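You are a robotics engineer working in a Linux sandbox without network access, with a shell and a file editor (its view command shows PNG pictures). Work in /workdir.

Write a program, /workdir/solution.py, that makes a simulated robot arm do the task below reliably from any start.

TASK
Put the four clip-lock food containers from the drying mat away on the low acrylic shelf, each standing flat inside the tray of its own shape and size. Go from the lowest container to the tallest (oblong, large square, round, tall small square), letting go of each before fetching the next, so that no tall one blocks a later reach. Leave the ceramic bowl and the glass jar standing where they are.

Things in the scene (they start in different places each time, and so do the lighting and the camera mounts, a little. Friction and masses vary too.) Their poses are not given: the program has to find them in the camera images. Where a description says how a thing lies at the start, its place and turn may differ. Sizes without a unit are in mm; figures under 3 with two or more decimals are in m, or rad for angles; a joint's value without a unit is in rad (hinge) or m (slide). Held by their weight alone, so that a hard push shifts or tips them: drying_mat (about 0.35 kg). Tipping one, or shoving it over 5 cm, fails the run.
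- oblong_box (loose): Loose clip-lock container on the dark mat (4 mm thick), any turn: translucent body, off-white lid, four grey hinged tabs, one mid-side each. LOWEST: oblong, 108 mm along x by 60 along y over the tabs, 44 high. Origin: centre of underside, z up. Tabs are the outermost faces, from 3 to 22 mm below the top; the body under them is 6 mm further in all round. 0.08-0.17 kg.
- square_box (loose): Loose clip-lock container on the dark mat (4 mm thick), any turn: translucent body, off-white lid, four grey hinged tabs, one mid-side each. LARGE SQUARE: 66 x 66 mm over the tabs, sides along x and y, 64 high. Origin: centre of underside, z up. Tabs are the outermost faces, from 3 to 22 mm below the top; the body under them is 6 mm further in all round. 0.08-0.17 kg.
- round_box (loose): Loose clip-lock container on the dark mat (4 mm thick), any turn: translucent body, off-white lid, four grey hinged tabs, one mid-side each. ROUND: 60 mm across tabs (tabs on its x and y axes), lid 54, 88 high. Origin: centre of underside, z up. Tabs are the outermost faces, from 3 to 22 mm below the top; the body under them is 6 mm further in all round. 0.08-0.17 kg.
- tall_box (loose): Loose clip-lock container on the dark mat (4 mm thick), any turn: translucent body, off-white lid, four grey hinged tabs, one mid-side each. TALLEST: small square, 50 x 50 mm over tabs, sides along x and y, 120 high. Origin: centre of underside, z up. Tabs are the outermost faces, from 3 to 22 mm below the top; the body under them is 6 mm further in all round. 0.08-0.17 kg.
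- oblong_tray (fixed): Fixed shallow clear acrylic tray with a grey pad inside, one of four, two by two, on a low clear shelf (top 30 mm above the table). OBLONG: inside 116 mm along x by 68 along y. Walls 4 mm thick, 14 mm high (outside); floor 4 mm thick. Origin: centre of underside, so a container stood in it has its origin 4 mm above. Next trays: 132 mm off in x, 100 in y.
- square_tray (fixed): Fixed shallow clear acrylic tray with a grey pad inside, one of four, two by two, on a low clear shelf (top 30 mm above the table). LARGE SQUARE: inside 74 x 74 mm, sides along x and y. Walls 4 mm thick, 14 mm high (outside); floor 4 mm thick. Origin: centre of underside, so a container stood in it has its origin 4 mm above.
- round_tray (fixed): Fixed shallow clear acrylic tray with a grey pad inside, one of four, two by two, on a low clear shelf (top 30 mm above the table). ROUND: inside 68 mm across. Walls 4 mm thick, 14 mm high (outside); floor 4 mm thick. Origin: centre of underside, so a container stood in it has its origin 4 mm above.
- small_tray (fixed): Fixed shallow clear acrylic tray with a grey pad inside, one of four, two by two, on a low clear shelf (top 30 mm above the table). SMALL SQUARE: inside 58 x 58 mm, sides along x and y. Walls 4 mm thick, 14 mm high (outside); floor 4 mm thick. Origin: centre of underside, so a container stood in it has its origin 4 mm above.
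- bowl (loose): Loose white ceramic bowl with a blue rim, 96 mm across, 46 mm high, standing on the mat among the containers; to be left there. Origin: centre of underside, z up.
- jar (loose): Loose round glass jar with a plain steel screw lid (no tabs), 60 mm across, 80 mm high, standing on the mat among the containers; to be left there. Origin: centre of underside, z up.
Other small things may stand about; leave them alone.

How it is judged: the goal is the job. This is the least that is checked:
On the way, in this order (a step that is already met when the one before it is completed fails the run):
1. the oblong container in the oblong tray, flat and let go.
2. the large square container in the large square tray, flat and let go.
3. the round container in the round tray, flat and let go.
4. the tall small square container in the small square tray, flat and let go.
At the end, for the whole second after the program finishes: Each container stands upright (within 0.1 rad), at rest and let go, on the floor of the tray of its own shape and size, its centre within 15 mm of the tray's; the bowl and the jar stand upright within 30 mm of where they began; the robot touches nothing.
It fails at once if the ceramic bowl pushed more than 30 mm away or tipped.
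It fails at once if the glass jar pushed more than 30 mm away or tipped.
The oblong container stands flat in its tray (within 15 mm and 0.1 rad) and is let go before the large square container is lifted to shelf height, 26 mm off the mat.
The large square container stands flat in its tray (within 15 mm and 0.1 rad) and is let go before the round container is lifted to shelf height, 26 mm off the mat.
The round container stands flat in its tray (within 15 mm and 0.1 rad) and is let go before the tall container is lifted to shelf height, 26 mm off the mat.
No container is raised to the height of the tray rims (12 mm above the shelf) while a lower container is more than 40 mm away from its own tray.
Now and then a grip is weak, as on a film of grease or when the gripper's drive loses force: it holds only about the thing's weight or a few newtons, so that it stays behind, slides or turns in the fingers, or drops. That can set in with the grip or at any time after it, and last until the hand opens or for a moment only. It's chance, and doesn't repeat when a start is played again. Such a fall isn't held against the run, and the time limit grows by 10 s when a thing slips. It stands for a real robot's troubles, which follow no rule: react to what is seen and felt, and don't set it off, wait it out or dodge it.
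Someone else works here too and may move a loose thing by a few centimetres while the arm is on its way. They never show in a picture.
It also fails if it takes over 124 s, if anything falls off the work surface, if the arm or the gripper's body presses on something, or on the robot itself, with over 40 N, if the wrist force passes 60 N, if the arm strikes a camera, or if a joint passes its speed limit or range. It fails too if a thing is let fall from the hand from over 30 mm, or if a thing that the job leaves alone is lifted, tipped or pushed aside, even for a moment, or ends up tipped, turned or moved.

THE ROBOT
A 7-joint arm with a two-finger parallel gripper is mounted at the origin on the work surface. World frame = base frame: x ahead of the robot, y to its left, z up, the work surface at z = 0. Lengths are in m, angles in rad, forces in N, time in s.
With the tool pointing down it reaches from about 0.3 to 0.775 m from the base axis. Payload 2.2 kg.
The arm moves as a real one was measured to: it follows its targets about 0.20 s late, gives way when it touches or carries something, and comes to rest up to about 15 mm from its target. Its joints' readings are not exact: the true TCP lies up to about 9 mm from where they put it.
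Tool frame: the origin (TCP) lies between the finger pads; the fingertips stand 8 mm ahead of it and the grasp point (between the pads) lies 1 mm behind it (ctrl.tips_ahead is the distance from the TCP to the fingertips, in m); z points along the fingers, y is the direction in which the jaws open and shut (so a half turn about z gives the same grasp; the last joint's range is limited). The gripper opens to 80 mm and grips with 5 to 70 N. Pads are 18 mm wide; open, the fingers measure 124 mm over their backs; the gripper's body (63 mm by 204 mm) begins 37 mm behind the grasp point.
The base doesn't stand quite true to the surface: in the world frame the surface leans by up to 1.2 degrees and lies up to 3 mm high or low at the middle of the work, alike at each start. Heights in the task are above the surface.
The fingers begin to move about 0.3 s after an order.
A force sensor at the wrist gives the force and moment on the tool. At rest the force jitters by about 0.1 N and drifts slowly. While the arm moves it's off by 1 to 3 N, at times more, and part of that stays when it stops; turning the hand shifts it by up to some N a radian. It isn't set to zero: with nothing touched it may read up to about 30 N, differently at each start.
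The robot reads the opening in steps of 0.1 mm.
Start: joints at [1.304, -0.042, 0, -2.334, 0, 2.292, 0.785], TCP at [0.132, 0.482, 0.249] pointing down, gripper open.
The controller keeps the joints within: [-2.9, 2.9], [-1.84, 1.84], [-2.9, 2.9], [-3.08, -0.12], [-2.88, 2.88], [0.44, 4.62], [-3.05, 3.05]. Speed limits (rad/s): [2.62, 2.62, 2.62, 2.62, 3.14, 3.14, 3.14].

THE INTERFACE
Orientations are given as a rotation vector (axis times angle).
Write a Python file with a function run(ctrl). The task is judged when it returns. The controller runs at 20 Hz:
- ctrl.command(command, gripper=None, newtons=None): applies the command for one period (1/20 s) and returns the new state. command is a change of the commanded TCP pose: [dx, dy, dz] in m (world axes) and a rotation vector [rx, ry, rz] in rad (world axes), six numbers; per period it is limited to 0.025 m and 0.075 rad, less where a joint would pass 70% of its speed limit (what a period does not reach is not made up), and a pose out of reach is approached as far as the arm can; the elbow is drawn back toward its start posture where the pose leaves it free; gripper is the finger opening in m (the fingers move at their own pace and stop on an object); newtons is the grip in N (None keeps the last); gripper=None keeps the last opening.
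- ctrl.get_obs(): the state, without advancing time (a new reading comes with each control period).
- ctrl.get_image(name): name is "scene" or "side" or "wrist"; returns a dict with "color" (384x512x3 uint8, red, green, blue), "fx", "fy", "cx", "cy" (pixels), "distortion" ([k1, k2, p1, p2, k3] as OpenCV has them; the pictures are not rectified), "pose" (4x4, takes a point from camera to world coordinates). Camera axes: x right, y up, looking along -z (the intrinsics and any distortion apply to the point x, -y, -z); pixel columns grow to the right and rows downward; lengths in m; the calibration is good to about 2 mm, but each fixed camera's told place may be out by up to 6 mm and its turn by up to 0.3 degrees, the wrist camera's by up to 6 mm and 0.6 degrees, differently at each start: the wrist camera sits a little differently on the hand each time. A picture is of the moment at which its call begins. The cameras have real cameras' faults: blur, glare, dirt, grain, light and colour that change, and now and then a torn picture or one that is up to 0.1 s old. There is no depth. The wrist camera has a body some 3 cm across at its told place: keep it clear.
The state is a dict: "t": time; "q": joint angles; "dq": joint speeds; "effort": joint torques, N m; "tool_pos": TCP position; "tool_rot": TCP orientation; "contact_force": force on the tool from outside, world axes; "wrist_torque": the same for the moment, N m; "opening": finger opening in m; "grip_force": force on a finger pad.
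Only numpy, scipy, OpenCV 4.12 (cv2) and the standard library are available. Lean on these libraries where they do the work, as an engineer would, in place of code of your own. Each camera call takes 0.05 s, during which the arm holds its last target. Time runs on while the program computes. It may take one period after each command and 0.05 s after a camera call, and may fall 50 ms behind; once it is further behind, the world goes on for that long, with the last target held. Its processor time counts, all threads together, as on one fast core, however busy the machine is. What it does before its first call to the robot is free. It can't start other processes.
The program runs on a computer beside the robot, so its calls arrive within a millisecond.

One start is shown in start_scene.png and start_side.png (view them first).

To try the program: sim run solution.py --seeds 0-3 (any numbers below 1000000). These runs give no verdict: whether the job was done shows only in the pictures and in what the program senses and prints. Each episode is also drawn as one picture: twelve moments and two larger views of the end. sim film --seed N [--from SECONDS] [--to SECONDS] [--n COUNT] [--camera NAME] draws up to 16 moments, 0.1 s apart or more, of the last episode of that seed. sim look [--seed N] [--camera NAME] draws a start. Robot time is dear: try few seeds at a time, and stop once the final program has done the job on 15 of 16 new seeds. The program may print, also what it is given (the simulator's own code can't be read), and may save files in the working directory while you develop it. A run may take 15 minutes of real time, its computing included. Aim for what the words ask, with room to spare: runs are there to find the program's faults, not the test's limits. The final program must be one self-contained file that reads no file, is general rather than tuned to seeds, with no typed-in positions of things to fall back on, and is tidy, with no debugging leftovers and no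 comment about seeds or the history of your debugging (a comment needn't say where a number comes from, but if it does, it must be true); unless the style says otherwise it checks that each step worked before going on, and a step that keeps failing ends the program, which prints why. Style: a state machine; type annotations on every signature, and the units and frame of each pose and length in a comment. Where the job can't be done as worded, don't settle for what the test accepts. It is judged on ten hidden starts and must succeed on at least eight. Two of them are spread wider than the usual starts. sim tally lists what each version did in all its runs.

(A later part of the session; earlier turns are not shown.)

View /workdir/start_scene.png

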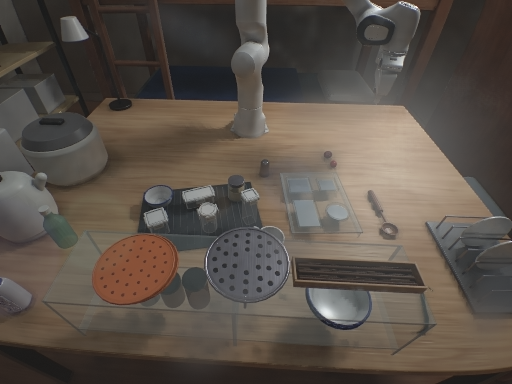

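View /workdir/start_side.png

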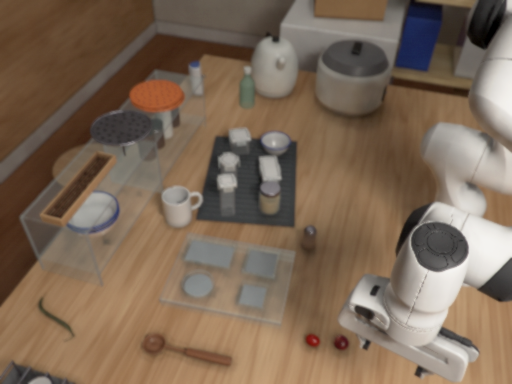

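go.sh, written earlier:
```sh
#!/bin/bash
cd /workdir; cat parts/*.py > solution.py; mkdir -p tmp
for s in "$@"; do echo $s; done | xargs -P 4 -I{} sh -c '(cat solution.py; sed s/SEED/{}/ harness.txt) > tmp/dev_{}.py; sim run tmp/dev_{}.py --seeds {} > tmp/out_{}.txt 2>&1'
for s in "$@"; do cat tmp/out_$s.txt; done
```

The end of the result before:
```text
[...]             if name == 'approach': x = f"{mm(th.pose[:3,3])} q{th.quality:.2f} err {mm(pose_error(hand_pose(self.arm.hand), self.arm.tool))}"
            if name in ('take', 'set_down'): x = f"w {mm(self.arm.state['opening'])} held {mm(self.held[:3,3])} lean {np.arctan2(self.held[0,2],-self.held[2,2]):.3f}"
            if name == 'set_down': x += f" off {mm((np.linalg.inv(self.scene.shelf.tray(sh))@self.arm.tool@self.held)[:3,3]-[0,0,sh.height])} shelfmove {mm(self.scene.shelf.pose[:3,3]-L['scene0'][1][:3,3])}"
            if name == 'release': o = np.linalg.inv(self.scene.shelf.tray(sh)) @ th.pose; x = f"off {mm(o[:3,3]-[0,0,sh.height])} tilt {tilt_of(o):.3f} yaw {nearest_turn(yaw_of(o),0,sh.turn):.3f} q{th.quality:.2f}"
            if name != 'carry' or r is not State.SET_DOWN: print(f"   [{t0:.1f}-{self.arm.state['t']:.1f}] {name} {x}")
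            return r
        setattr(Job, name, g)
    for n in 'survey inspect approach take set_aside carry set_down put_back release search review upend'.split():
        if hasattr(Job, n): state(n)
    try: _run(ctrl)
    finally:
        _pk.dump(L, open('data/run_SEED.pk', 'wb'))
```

```bash
cd /workdir && sed -n 155,240p parts/b_vision.py; ./go.sh 0 1 20 21
```

```text


@dataclass(frozen=True)
class Fit:
    """A model fitted to pictures."""
    pose: Array  # in the world
    quality: float  # share of the edge points in sight that lie on an edge
    sight: int  # number of edge points in sight


def fit_model(views: Sequence[View], model: Sequence[Edges], start: Array, slack: Sequence[float],
              reaches: Sequence[float] = (0.005, 0.003, 0.002)) -> Fit:
    """Move a model from a world pose until its edges lie on those in the views.

    slack is how far it may be expected to shift (m) and turn (rad), in its own axes; reaches (m) say
    how far the edges are sought in each round.
    """
    pose, axes = start.copy(), np.kron(np.eye(2), start[:3, :3])
    prior = axes @ np.diag((0.001 / np.asarray(slack)) ** 2) @ axes.T
    for reach in reaches:
        found = [find_edges(view, edges, pose, reach) for view in views for edges in model]
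        points, planes, distances = (np.concatenate([item[k] for item in found]) for k in range(3))
        in_sight = sum(item[3] for item in found)
        if len(points) < 8:
            return Fit(start, 0.0, in_sight)
        for scale in (reach / 2, reach / 4, reach / 4):
            placed = apply(pose, points)
            residual = np.sum(planes * placed, axis=1) - distances
            jacobian = np.c_[planes, np.cross(placed - pose[:3, 3], planes)]
            weighted = jacobian.T / (1 + (residual / scale) ** 2) ** 2
            change = np.linalg.solve(weighted @ jacobian + prior, prior @ pose_error(start, pose) - weighted @ residual)
            pose[:3, 3] += change[:3]
            pose[:3, :3] = cv2.Rodrigues(change[3:])[0] @ pose[:3, :3]
    return Fit(pose, float(np.sum(np.abs(residual) < 0.0009)) / max(in_sight, 1), in_sight)


def top_edges(shape: Shape) -> list[Edges]:
    """The edges by which the top of a container, the bowl or the jar is known."""
    if shape is BOWL:
        return [level_edges(*outline((0.0465,), True, 0.004), "grey", "ridge", 0.05)]
    if shape is JAR:
        return [level_edges(*outline((0.029,), True, 0.003), "light", "step", 0.06)]
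    inset = GROOVE_INSET + (0.0012 if shape.is_round else 0.0)
    groove = outline(np.subtract(shape.half, inset), shape.is_round, 0.002, 0.003)
    model = [replace(level_edges(*groove, "light", "dip", 0.02), width=0.0 if shape.is_round else 0.0022)]
    middles = np.array([[1.0, 0, 0], [-1, 0, 0], [0, 1, 0], [0, -1, 0]])
    faces = np.repeat(middles, 7, axis=0)
    along = np.cross([0.0, 0.0, 1.0], faces)
    tabs = faces * [*shape.half, 0] + along * np.tile(np.linspace(-1, 1, 7), 4)[:, None] * (shape.tab - 0.006)
    up = np.tile([0.0, 0.0, 1.0], (len(tabs), 1))
    model.append(Edges(tabs - SLOT_DEPTH * up, up, along, "light", "dip", 0.06, width=0.0035, faces=faces))
    if shape.is_round:  # only its tabs tell how it is turned
        rims = faces * [*shape.half, 0] + 1.4 * (tabs - faces * [*shape.half, 0]) - 0.003 * up
        model.append(level_edges(rims, faces, "light", "fall", 0.1))
    return model


def standing_slack(shape: Shape) -> tuple[float, ...]:
    """How far a standing thing may shift (m) and turn (rad) in a fit; only a lid's size tells its height."""
    return (0.02, 0.02, 0.01, 0.002, 0.002, 0.3) if shape.tab else (0.02, 0.02, 0.0003, 0.001, 0.001, 0.001)


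def draw(parts: Sequence[tuple[Sequence[float], bool, float]], yaw: float, reach: float, step: float) -> Array:
    """A template from rectangles and discs (half size in m, round or not, shade), drawn in order.

    It is turned by yaw (rad), has cells of step (m) and a margin of reach (m) round the parts.
    """
    shapes = [apply(make_pose((0, 0, 0), yaw), outline(half, is_round, 0.004)[0])[:, :2]
              for half, is_round, _ in parts]
    cells = np.ceil((np.abs(np.vstack(shapes)).max(axis=0) + reach) / step).astype(int)
    canvas = np.zeros(4 * (2 * cells[::-1] + 1), np.float32)
    for points, (_, _, shade) in zip(shapes, parts):
        pixels = 4 * (points / step + cells) + 1.5
        cv2.fillConvexPoly(canvas, cv2.convexHull(np.round(16 * pixels).astype(np.int32)), shade, shift=4)
    return cv2.resize(canvas, None, fx=0.25, fy=0.25, interpolation=cv2.INTER_AREA)


def match(image: Array, template: Array) -> Array:
    """How well a template fits when centred on each cell of an image (-1 to 1; low on blank ground)."""
    rows, columns = template.shape
    padded = cv2.copyMakeBorder(image, rows // 2, rows // 2, columns // 2, columns // 2, cv2.BORDER_REPLICATE)
    grain = 0.04 * (np.indices(padded.shape, np.uint8).sum(axis=0) % 2).astype(np.float32)
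    return cv2.matchTemplate(padded + grain, template, cv2.TM_CCOEFF_NORMED)


def top_scores(views: Sequence[View], shape: Shape, grid: Grid, z: float) -> tuple[Array, Array]:
seed 0: ran (91.19 s, 2.09 s of it while the program computed)
  peaks (forces smoothed over 0.04 s; joint_speed as a share of its limit): {'wrist_N': 5.99, 'joint_speed': 0.45}
  printed:
       [0.0-13.8] survey mount [ 3.8 -2.2  2.7] [('tall square', [594.0, -130.0, 119.0], 0.99), ('round', [487.0, -198.0, 87.0], 0.9), ('large square', [627.0, -246.0, 63.0], 1.0), ('oblong', [487.0, -284.0, 43.0], 1.0), ('bowl', [616.0, -392.0, 45.0], 0.9), ('jar', [490.0, -390.0, 79.0], 0.61)]
       [13.8-20.5] inspect [ 487. -288.   45.] q1.00 yaw 0.03 lean 0.65 back 0.041 d 0.005 aside None room [8.8][19.9]
       [20.5-27.2] approach [ 487.1 -287.3   44.7] q1.00 err [ 0.3 -0.5 -0.9 -0.9 -1.  -1. ]
       [27.2-28.0] take w 53.5 held [35.6 -0.5 21.4] lean 0.650
       [34.6-36.8] set_down w 53.5 held [35.6 -0.5 21.4] lean 0.650 off [ 0.8 -1.4 -0.4] shelfmove [ 1.3  0.4 -0. ]
      38.5 s  oblong container: stands in its tray
       [36.8-38.5] release off [-1.1 -3.6 -1.5] tilt 0.008 yaw 0.009 q1.00
       [38.5-41.7] inspect [ 625.9 -248.8   62.3] q1.00 yaw 1.47 lean 0.2 back 0.003 d 0.013 aside None room [14.4][40.]
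       [41.7-45.1] approach [ 627.3 -248.    64. ] q1.00 err [ 0.8 -0.  -1.1 -2.1 -0.6 -5.1]
       [45.1-45.9] take w 65.7 held [  4.7   0.2 -12.6] lean 0.202
       [50.7-52.7] set_down w 65.7 held [  4.7   0.2 -12.6] lean 0.202 off [ 1.  -0.   0.6] shelfmove [-0.2  0.9 -0. ]
      54.8 s  large square container: stands in its tray
       [52.7-54.8] release off [ 1.1 -0.2  0.1] tilt 0.002 yaw -0.010 q1.00
       [54.8-57.9] inspect [ 486.1 -200.1   87.9] q0.93 yaw 0.50 lean 0.0 back 0.003 d 0.013 aside None room [18.1][40.]
       [57.9-61.5] approach [ 486.7 -200.8   88.4] q0.95 err [ 1.5 -1.2 -0.4 -3.9 -0.3  3.5]
       [61.5-62.3] take w 59.9 held [  3.1   0.5 -12.5] lean 0.002
      62.4 s  round container: slips as it is lifted
       [62.3-62.4] carry 
       [62.4-63.6] put_back 
       [63.6-64.4] take w 59.7 held [  3.4   0.5 -12.2] lean 0.002
       [69.4-71.1] set_down w 59.7 held [  3.4   0.5 -12.2] lean 0.002 off [0.7 0.1 0. ] shelfmove [ 1.1 -0.  -0. ]
      73.1 s  round container: stands in its tray
       [71.1-73.1] release off [ 1.2  0.3 -0.4] tilt 0.012 yaw -0.037 q0.88
       [73.1-76.3] inspect [ 593.5 -130.5  121.2] q1.00 yaw 0.03 lean 0.0 back 0.003 d 0.013 aside None room [40.][40.]
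       [76.3-79.7] approach [ 593.6 -130.9  122.2] q1.00 err [-0.2 -0.5 -0.6 -6.1 -0.2  2.3]
       [79.7-80.5] take w 49.7 held [  0.8   0.4 -10.7] lean 0.001
       [84.0-85.9] set_down w 49.7 held [  0.8   0.4 -10.7] lean 0.001 off [ 0.9  0.3 -1.6] shelfmove [ 1.1 -0.  -0. ]
      88.0 s  tall square container: stands in its tray
       [85.9-88.0] release off [ 2.6 -0.4 -0.2] tilt 0.017 yaw -0.007 q1.00
       [88.0-89.8] review 
    Done: all four containers stand in their trays.
seed 0 drawn, picture: /workdir/pics/film_22_0.png
1 run
seed 1: ran (78.82 s, 2.12 s of it while the program computed)
  peaks (forces smoothed over 0.04 s; joint_speed as a share of its limit): {'wrist_N': 7.41, 'joint_speed': 0.53}
  printed:
       [0.0-13.8] survey mount [2.8 3.9 2.1] [('tall square', [464.0, -36.0, 120.0], 0.94), ('round', [472.0, -166.0, 88.0], 0.88), ('large square', [578.0, -262.0, 64.0], 1.0), ('oblong', [677.0, -210.0, 45.0], 0.98), ('bowl', [607.0, -100.0, 46.0], 0.63), ('jar', [535.0, 20.0, 80.0], 0.64)]
       [13.8-18.1] inspect [ 677.7 -209.3   45.8] q1.00 yaw -1.28 lean 0.0 back 0.003 d 0.005 aside None room [15.][16.4]
       [18.1-21.4] approach [ 676.7 -209.8   44.8] q1.00 err [-0.  -0.3 -1.3 -0.5  1.3 -0.7]
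       [21.4-22.2] take w 59.7 held [ 3.4  0.1 -4.8] lean -0.001
       [26.4-28.4] set_down w 59.7 held [ 3.4  0.1 -4.8] lean -0.001 off [ 1.6  0.4 -0.4] shelfmove [-1.7  1.4  0. ]
      30.5 s  oblong container: stands in its tray
       [28.4-30.5] release off [ 2.2  0.  -0.1] tilt 0.009 yaw 0.005 q1.00
       [30.5-33.5] inspect [ 577.9 -262.5   64.2] q1.00 yaw -0.58 lean 0.0 back 0.003 d 0.013 aside None room [40.][40.]
       [33.5-37.0] approach [ 577.9 -262.3   65. ] q1.00 err [ 1.2 -0.6 -1.4 -1.4 -1.  -0.9]
       [37.0-37.7] take w 65.7 held [  4.3  -0.6 -12.5] lean -0.002
       [41.6-44.0] set_down w 65.7 held [  4.3  -0.6 -12.5] lean -0.002 off [ 0.7  0.1 -0. ] shelfmove [-1.4 -1.2  0. ]
      46.1 s  large square container: stands in its tray
       [44.0-46.1] release off [ 1.3 -0.4  0. ] tilt 0.004 yaw -0.014 q1.00
       [46.1-49.0] inspect [ 472.2 -169.6   87. ] q0.90 yaw 1.41 lean 0.0 back 0.003 d 0.013 aside None room [18.9][40.]
       [49.0-52.5] approach [ 472.7 -168.6   88.2] q0.89 err [ 1.7 -1.1 -0.2 -2.9 -0.6  3. ]
       [52.5-53.3] take w 59.7 held [  1.3   0.1 -12.7] lean 0.006
       [57.4-59.3] set_down w 59.7 held [  1.3   0.1 -12.7] lean 0.006 off [ 0.5 -0.5 -0.1] shelfmove [-1.4 -1.2  0. ]
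      61.4 s  round container: stands in its tray
       [59.3-61.4] release off [ 1.5 -0.5 -0.4] tilt 0.003 yaw 0.005 q0.89
       [61.4-63.9] inspect [463.9 -36.  120.5] q1.00 yaw -0.02 lean 0.0 back 0.003 d 0.013 aside None room [40.][39.5]
       [63.9-67.5] approach [464.1 -35.3 121.9] q1.00 err [ 0.6  0.1  0.   2.  -2.6 -0.9]
       [67.5-68.3] take w 49.7 held [  2.7  -0.1 -13. ] lean -0.001
       [71.4-73.3] set_down w 49.7 held [  2.7  -0.1 -13. ] lean -0.001 off [ 1.3 -1.   0.6] shelfmove [-1.4 -1.2  0. ]
      75.3 s  tall square container: stands in its tray
       [73.3-75.3] release off [ 2.4 -3.6  0.3] tilt 0.007 yaw 0.004 q1.00
       [75.3-77.4] review 
    Done: all four containers stand in their trays.
seed 1 drawn, picture: /workdir/pics/film_21_1.png
1 run
seed 20: ran (80.8 s, 2.05 s of it while the program computed)
  peaks (forces smoothed over 0.04 s; joint_speed as a share of its limit): {'wrist_N': 5.99, 'joint_speed': 0.48}
  printed:
       [0.0-13.8] survey mount [-0.  -0.6  3.1] [('tall square', [394.0, -275.0, 119.0], 1.0), ('round', [438.0, -120.0, 87.0], 0.85), ('large square', [318.0, -313.0, 65.0], 1.0), ('oblong', [480.0, -261.0, 44.0], 1.0), ('bowl', [448.0, -384.0, 46.0], 0.85), ('jar', [537.0, -144.0, 80.0], 0.67)]
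       [13.8-19.3] inspect [ 482.2 -263.7   45. ] q1.00 yaw 2.19 lean 0.5 back 0.008 d 0.005 aside None room [12.5][11.8]
       [19.3-22.6] approach [ 482.5 -261.9   45.5] q0.99 err [ 1.1 -1.3  0.9 -2.4 -3.2  2.2]
       [22.6-23.4] take w 59.7 held [ 8.8  0.2 -2.5] lean 0.503
       [27.2-29.5] set_down w 59.7 held [ 8.8  0.2 -2.5] lean 0.503 off [ 0.5 -0.4  1.8] shelfmove [ 1.2 -3.5 -0. ]
      31.2 s  oblong container: stands in its tray
       [29.5-31.2] release off [-1.2 -1.2 -0.8] tilt 0.004 yaw 0.003 q1.00
       [31.2-35.9] inspect [ 319.  -313.7   64.2] q1.00 yaw 0.19 lean 0.35 back 0.003 d 0.013 aside None room [16.8][40.]
       [35.9-39.5] approach [ 320.3 -313.4   65.4] q1.00 err [ 1.  -0.5  1.1 -2.3 -2.8 -1.1]
       [39.5-40.2] take w 65.7 held [  6.5  -0.5 -12.1] lean 0.352
       [44.8-46.8] set_down w 65.7 held [  6.5  -0.5 -12.1] lean 0.352 off [ 1.4 -0.2  2. ] shelfmove [ 1.3 -4.9  0. ]
      48.9 s  large square container: stands in its tray
       [46.8-48.9] release off [ 2.1 -0.8  1.2] tilt 0.011 yaw 0.001 q1.00
       [48.9-51.1] inspect [ 440.  -122.7   88.6] q0.98 yaw -0.03 lean 0.0 back 0.003 d 0.013 aside None room [21.6][40.]
       [51.1-56.3] approach [ 439.3 -121.2   89. ] q0.94 err [ 1.9 -0.6 -0.  -0.5 -0.9 -0.8]
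       [56.3-57.1] take w 59.7 held [  4.8   0.4 -12.9] lean -0.001
       [59.5-61.4] set_down w 59.8 held [  4.8   0.4 -12.9] lean -0.001 off [1.4 0.1 4.6] shelfmove [ 1.  -3.1  0. ]
      63.5 s  round container: stands in its tray
       [61.4-63.5] release off [ 0.1  0.5 -0. ] tilt 0.010 yaw 0.035 q0.92
       [63.5-66.2] inspect [ 394.8 -276.2  120.4] q1.00 yaw 0.44 lean 0.0 back 0.003 d 0.013 aside None room [40.][40.]
       [66.2-69.9] approach [ 395.9 -275.8  121.4] q1.00 err [ 0.2 -0.2 -0.1 -0.3 -2.5 -0.5]
       [69.9-70.7] take w 49.7 held [  2.1  -0.3 -12.1] lean 0.002
       [73.5-75.4] set_down w 49.7 held [  2.1  -0.3 -12.1] lean 0.002 off [1.9 0.  0. ] shelfmove [ 1.  -3.1  0. ]
      77.5 s  tall square container: stands in its tray
       [75.4-77.5] release off [ 2.9 -0.4  0.6] tilt 0.008 yaw -0.005 q1.00
       [77.5-79.4] review 
    Done: all four containers stand in their trays.
seed 20 drawn, picture: /workdir/pics/film_20_20.png
1 run
seed 21: ran (84.85 s, 1.8 s of it while the program computed)
  peaks (forces smoothed over 0.04 s; joint_speed as a share of its limit): {'wrist_N': 5.55, 'joint_speed': 0.53}
  printed:
       [0.0-13.8] survey mount [-1.6 -0.5  2.5] [('tall square', [422.0, -191.0, 121.0], 1.0), ('round', [450.0, -284.0, 85.0], 0.84), ('large square', [534.0, -27.0, 66.0], 1.0), ('oblong', [532.0, -146.0, 45.0], 0.99), ('bowl', [576.0, -276.0, 47.0], 0.8), ('jar', [399.0, -35.0, 81.0], 0.47)]
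       [13.8-17.1] inspect [ 530.9 -144.2   46.4] q1.00 yaw -0.34 lean 0.0 back 0.003 d 0.005 aside None room [12.4][19.8]
       [17.1-20.4] approach [ 530.7 -143.3   46.5] q1.00 err [ 1.7 -0.5  0.5  1.3 -2.  -2.2]
       [20.4-21.2] take w 59.7 held [ 3.9 -0.2 -4.1] lean 0.000
       [24.8-27.1] set_down w 59.7 held [ 3.9 -0.2 -4.1] lean 0.000 off [1.1 0.4 1.3] shelfmove [-2.8  2.4  0. ]
      29.2 s  oblong container: stands in its tray
       [27.1-29.2] release off [1.5 0.3 1.4] tilt 0.017 yaw -0.013 q1.00
       [29.2-31.5] inspect [534.1 -25.9  66.4] q1.00 yaw 0.53 lean 0.0 back 0.003 d 0.013 aside None room [23.4][40.]
       [31.5-35.1] approach [533.4 -25.5  66.3] q1.00 err [ 1.8 -0.2 -0.9 -0.  -0.2  0.7]
       [35.1-35.8] take w 65.7 held [  4.2  -0.7 -13. ] lean 0.000
       [39.4-41.6] set_down w 65.7 held [  4.2  -0.7 -13. ] lean 0.000 off [ 0.2 -0.3  3. ] shelfmove [ 1.9 -0.5  0. ]
      43.7 s  large square container: stands in its tray
       [41.6-43.7] release off [ 0.5 -1.2  2.8] tilt 0.022 yaw -0.017 q1.00
       [43.7-47.1] inspect [ 449.1 -282.9   86.4] q0.91 yaw -0.58 lean 0.0 back -0.007 d 0.013 aside None room [18.7][39.7]
       [47.1-50.8] approach [ 449.2 -282.    87.7] q0.95 err [ 1.5 -1.2 -0.4 -3.   0.2 -3.6]
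       [50.8-51.6] take w 59.7 held [ -5.8  -0.  -12.6] lean -0.001
       [57.2-59.1] set_down w 59.7 held [ -5.8  -0.  -12.6] lean -0.001 off [-0.  -1.2  2. ] shelfmove [-1.6 -0.6  0. ]
      61.1 s  round container: stands in its tray
       [59.1-61.1] release off [ 0.6 -2.   1.1] tilt 0.009 yaw 0.018 q0.93
       [61.1-64.2] inspect [ 422.  -190.9  121.1] q1.00 yaw 0.13 lean 0.0 back 0.003 d 0.013 aside None room [40.][40.]
       [64.2-67.8] approach [ 421.9 -189.4  121. ] q1.00 err [ 0.8 -0.4  0.   0.1 -2.  -0.4]
       [67.8-68.6] take w 49.7 held [  2.5  -0.2 -12.8] lean 0.001
       [74.9-76.7] set_down w 49.7 held [  2.5  -0.2 -12.8] lean 0.001 off [1.2 0.1 1. ] shelfmove [-1.6 -0.6  0. ]
      78.7 s  tall square container: stands in its tray
       [76.7-78.7] release off [0.7 0.  1. ] tilt 0.005 yaw -0.011 q1.00
       [78.7-83.4] review 
    Done: all four containers stand in their trays.
seed 21 drawn, picture: /workdir/pics/film_19_21.png
1 run
```

View /workdir/pics/film_22_0.png

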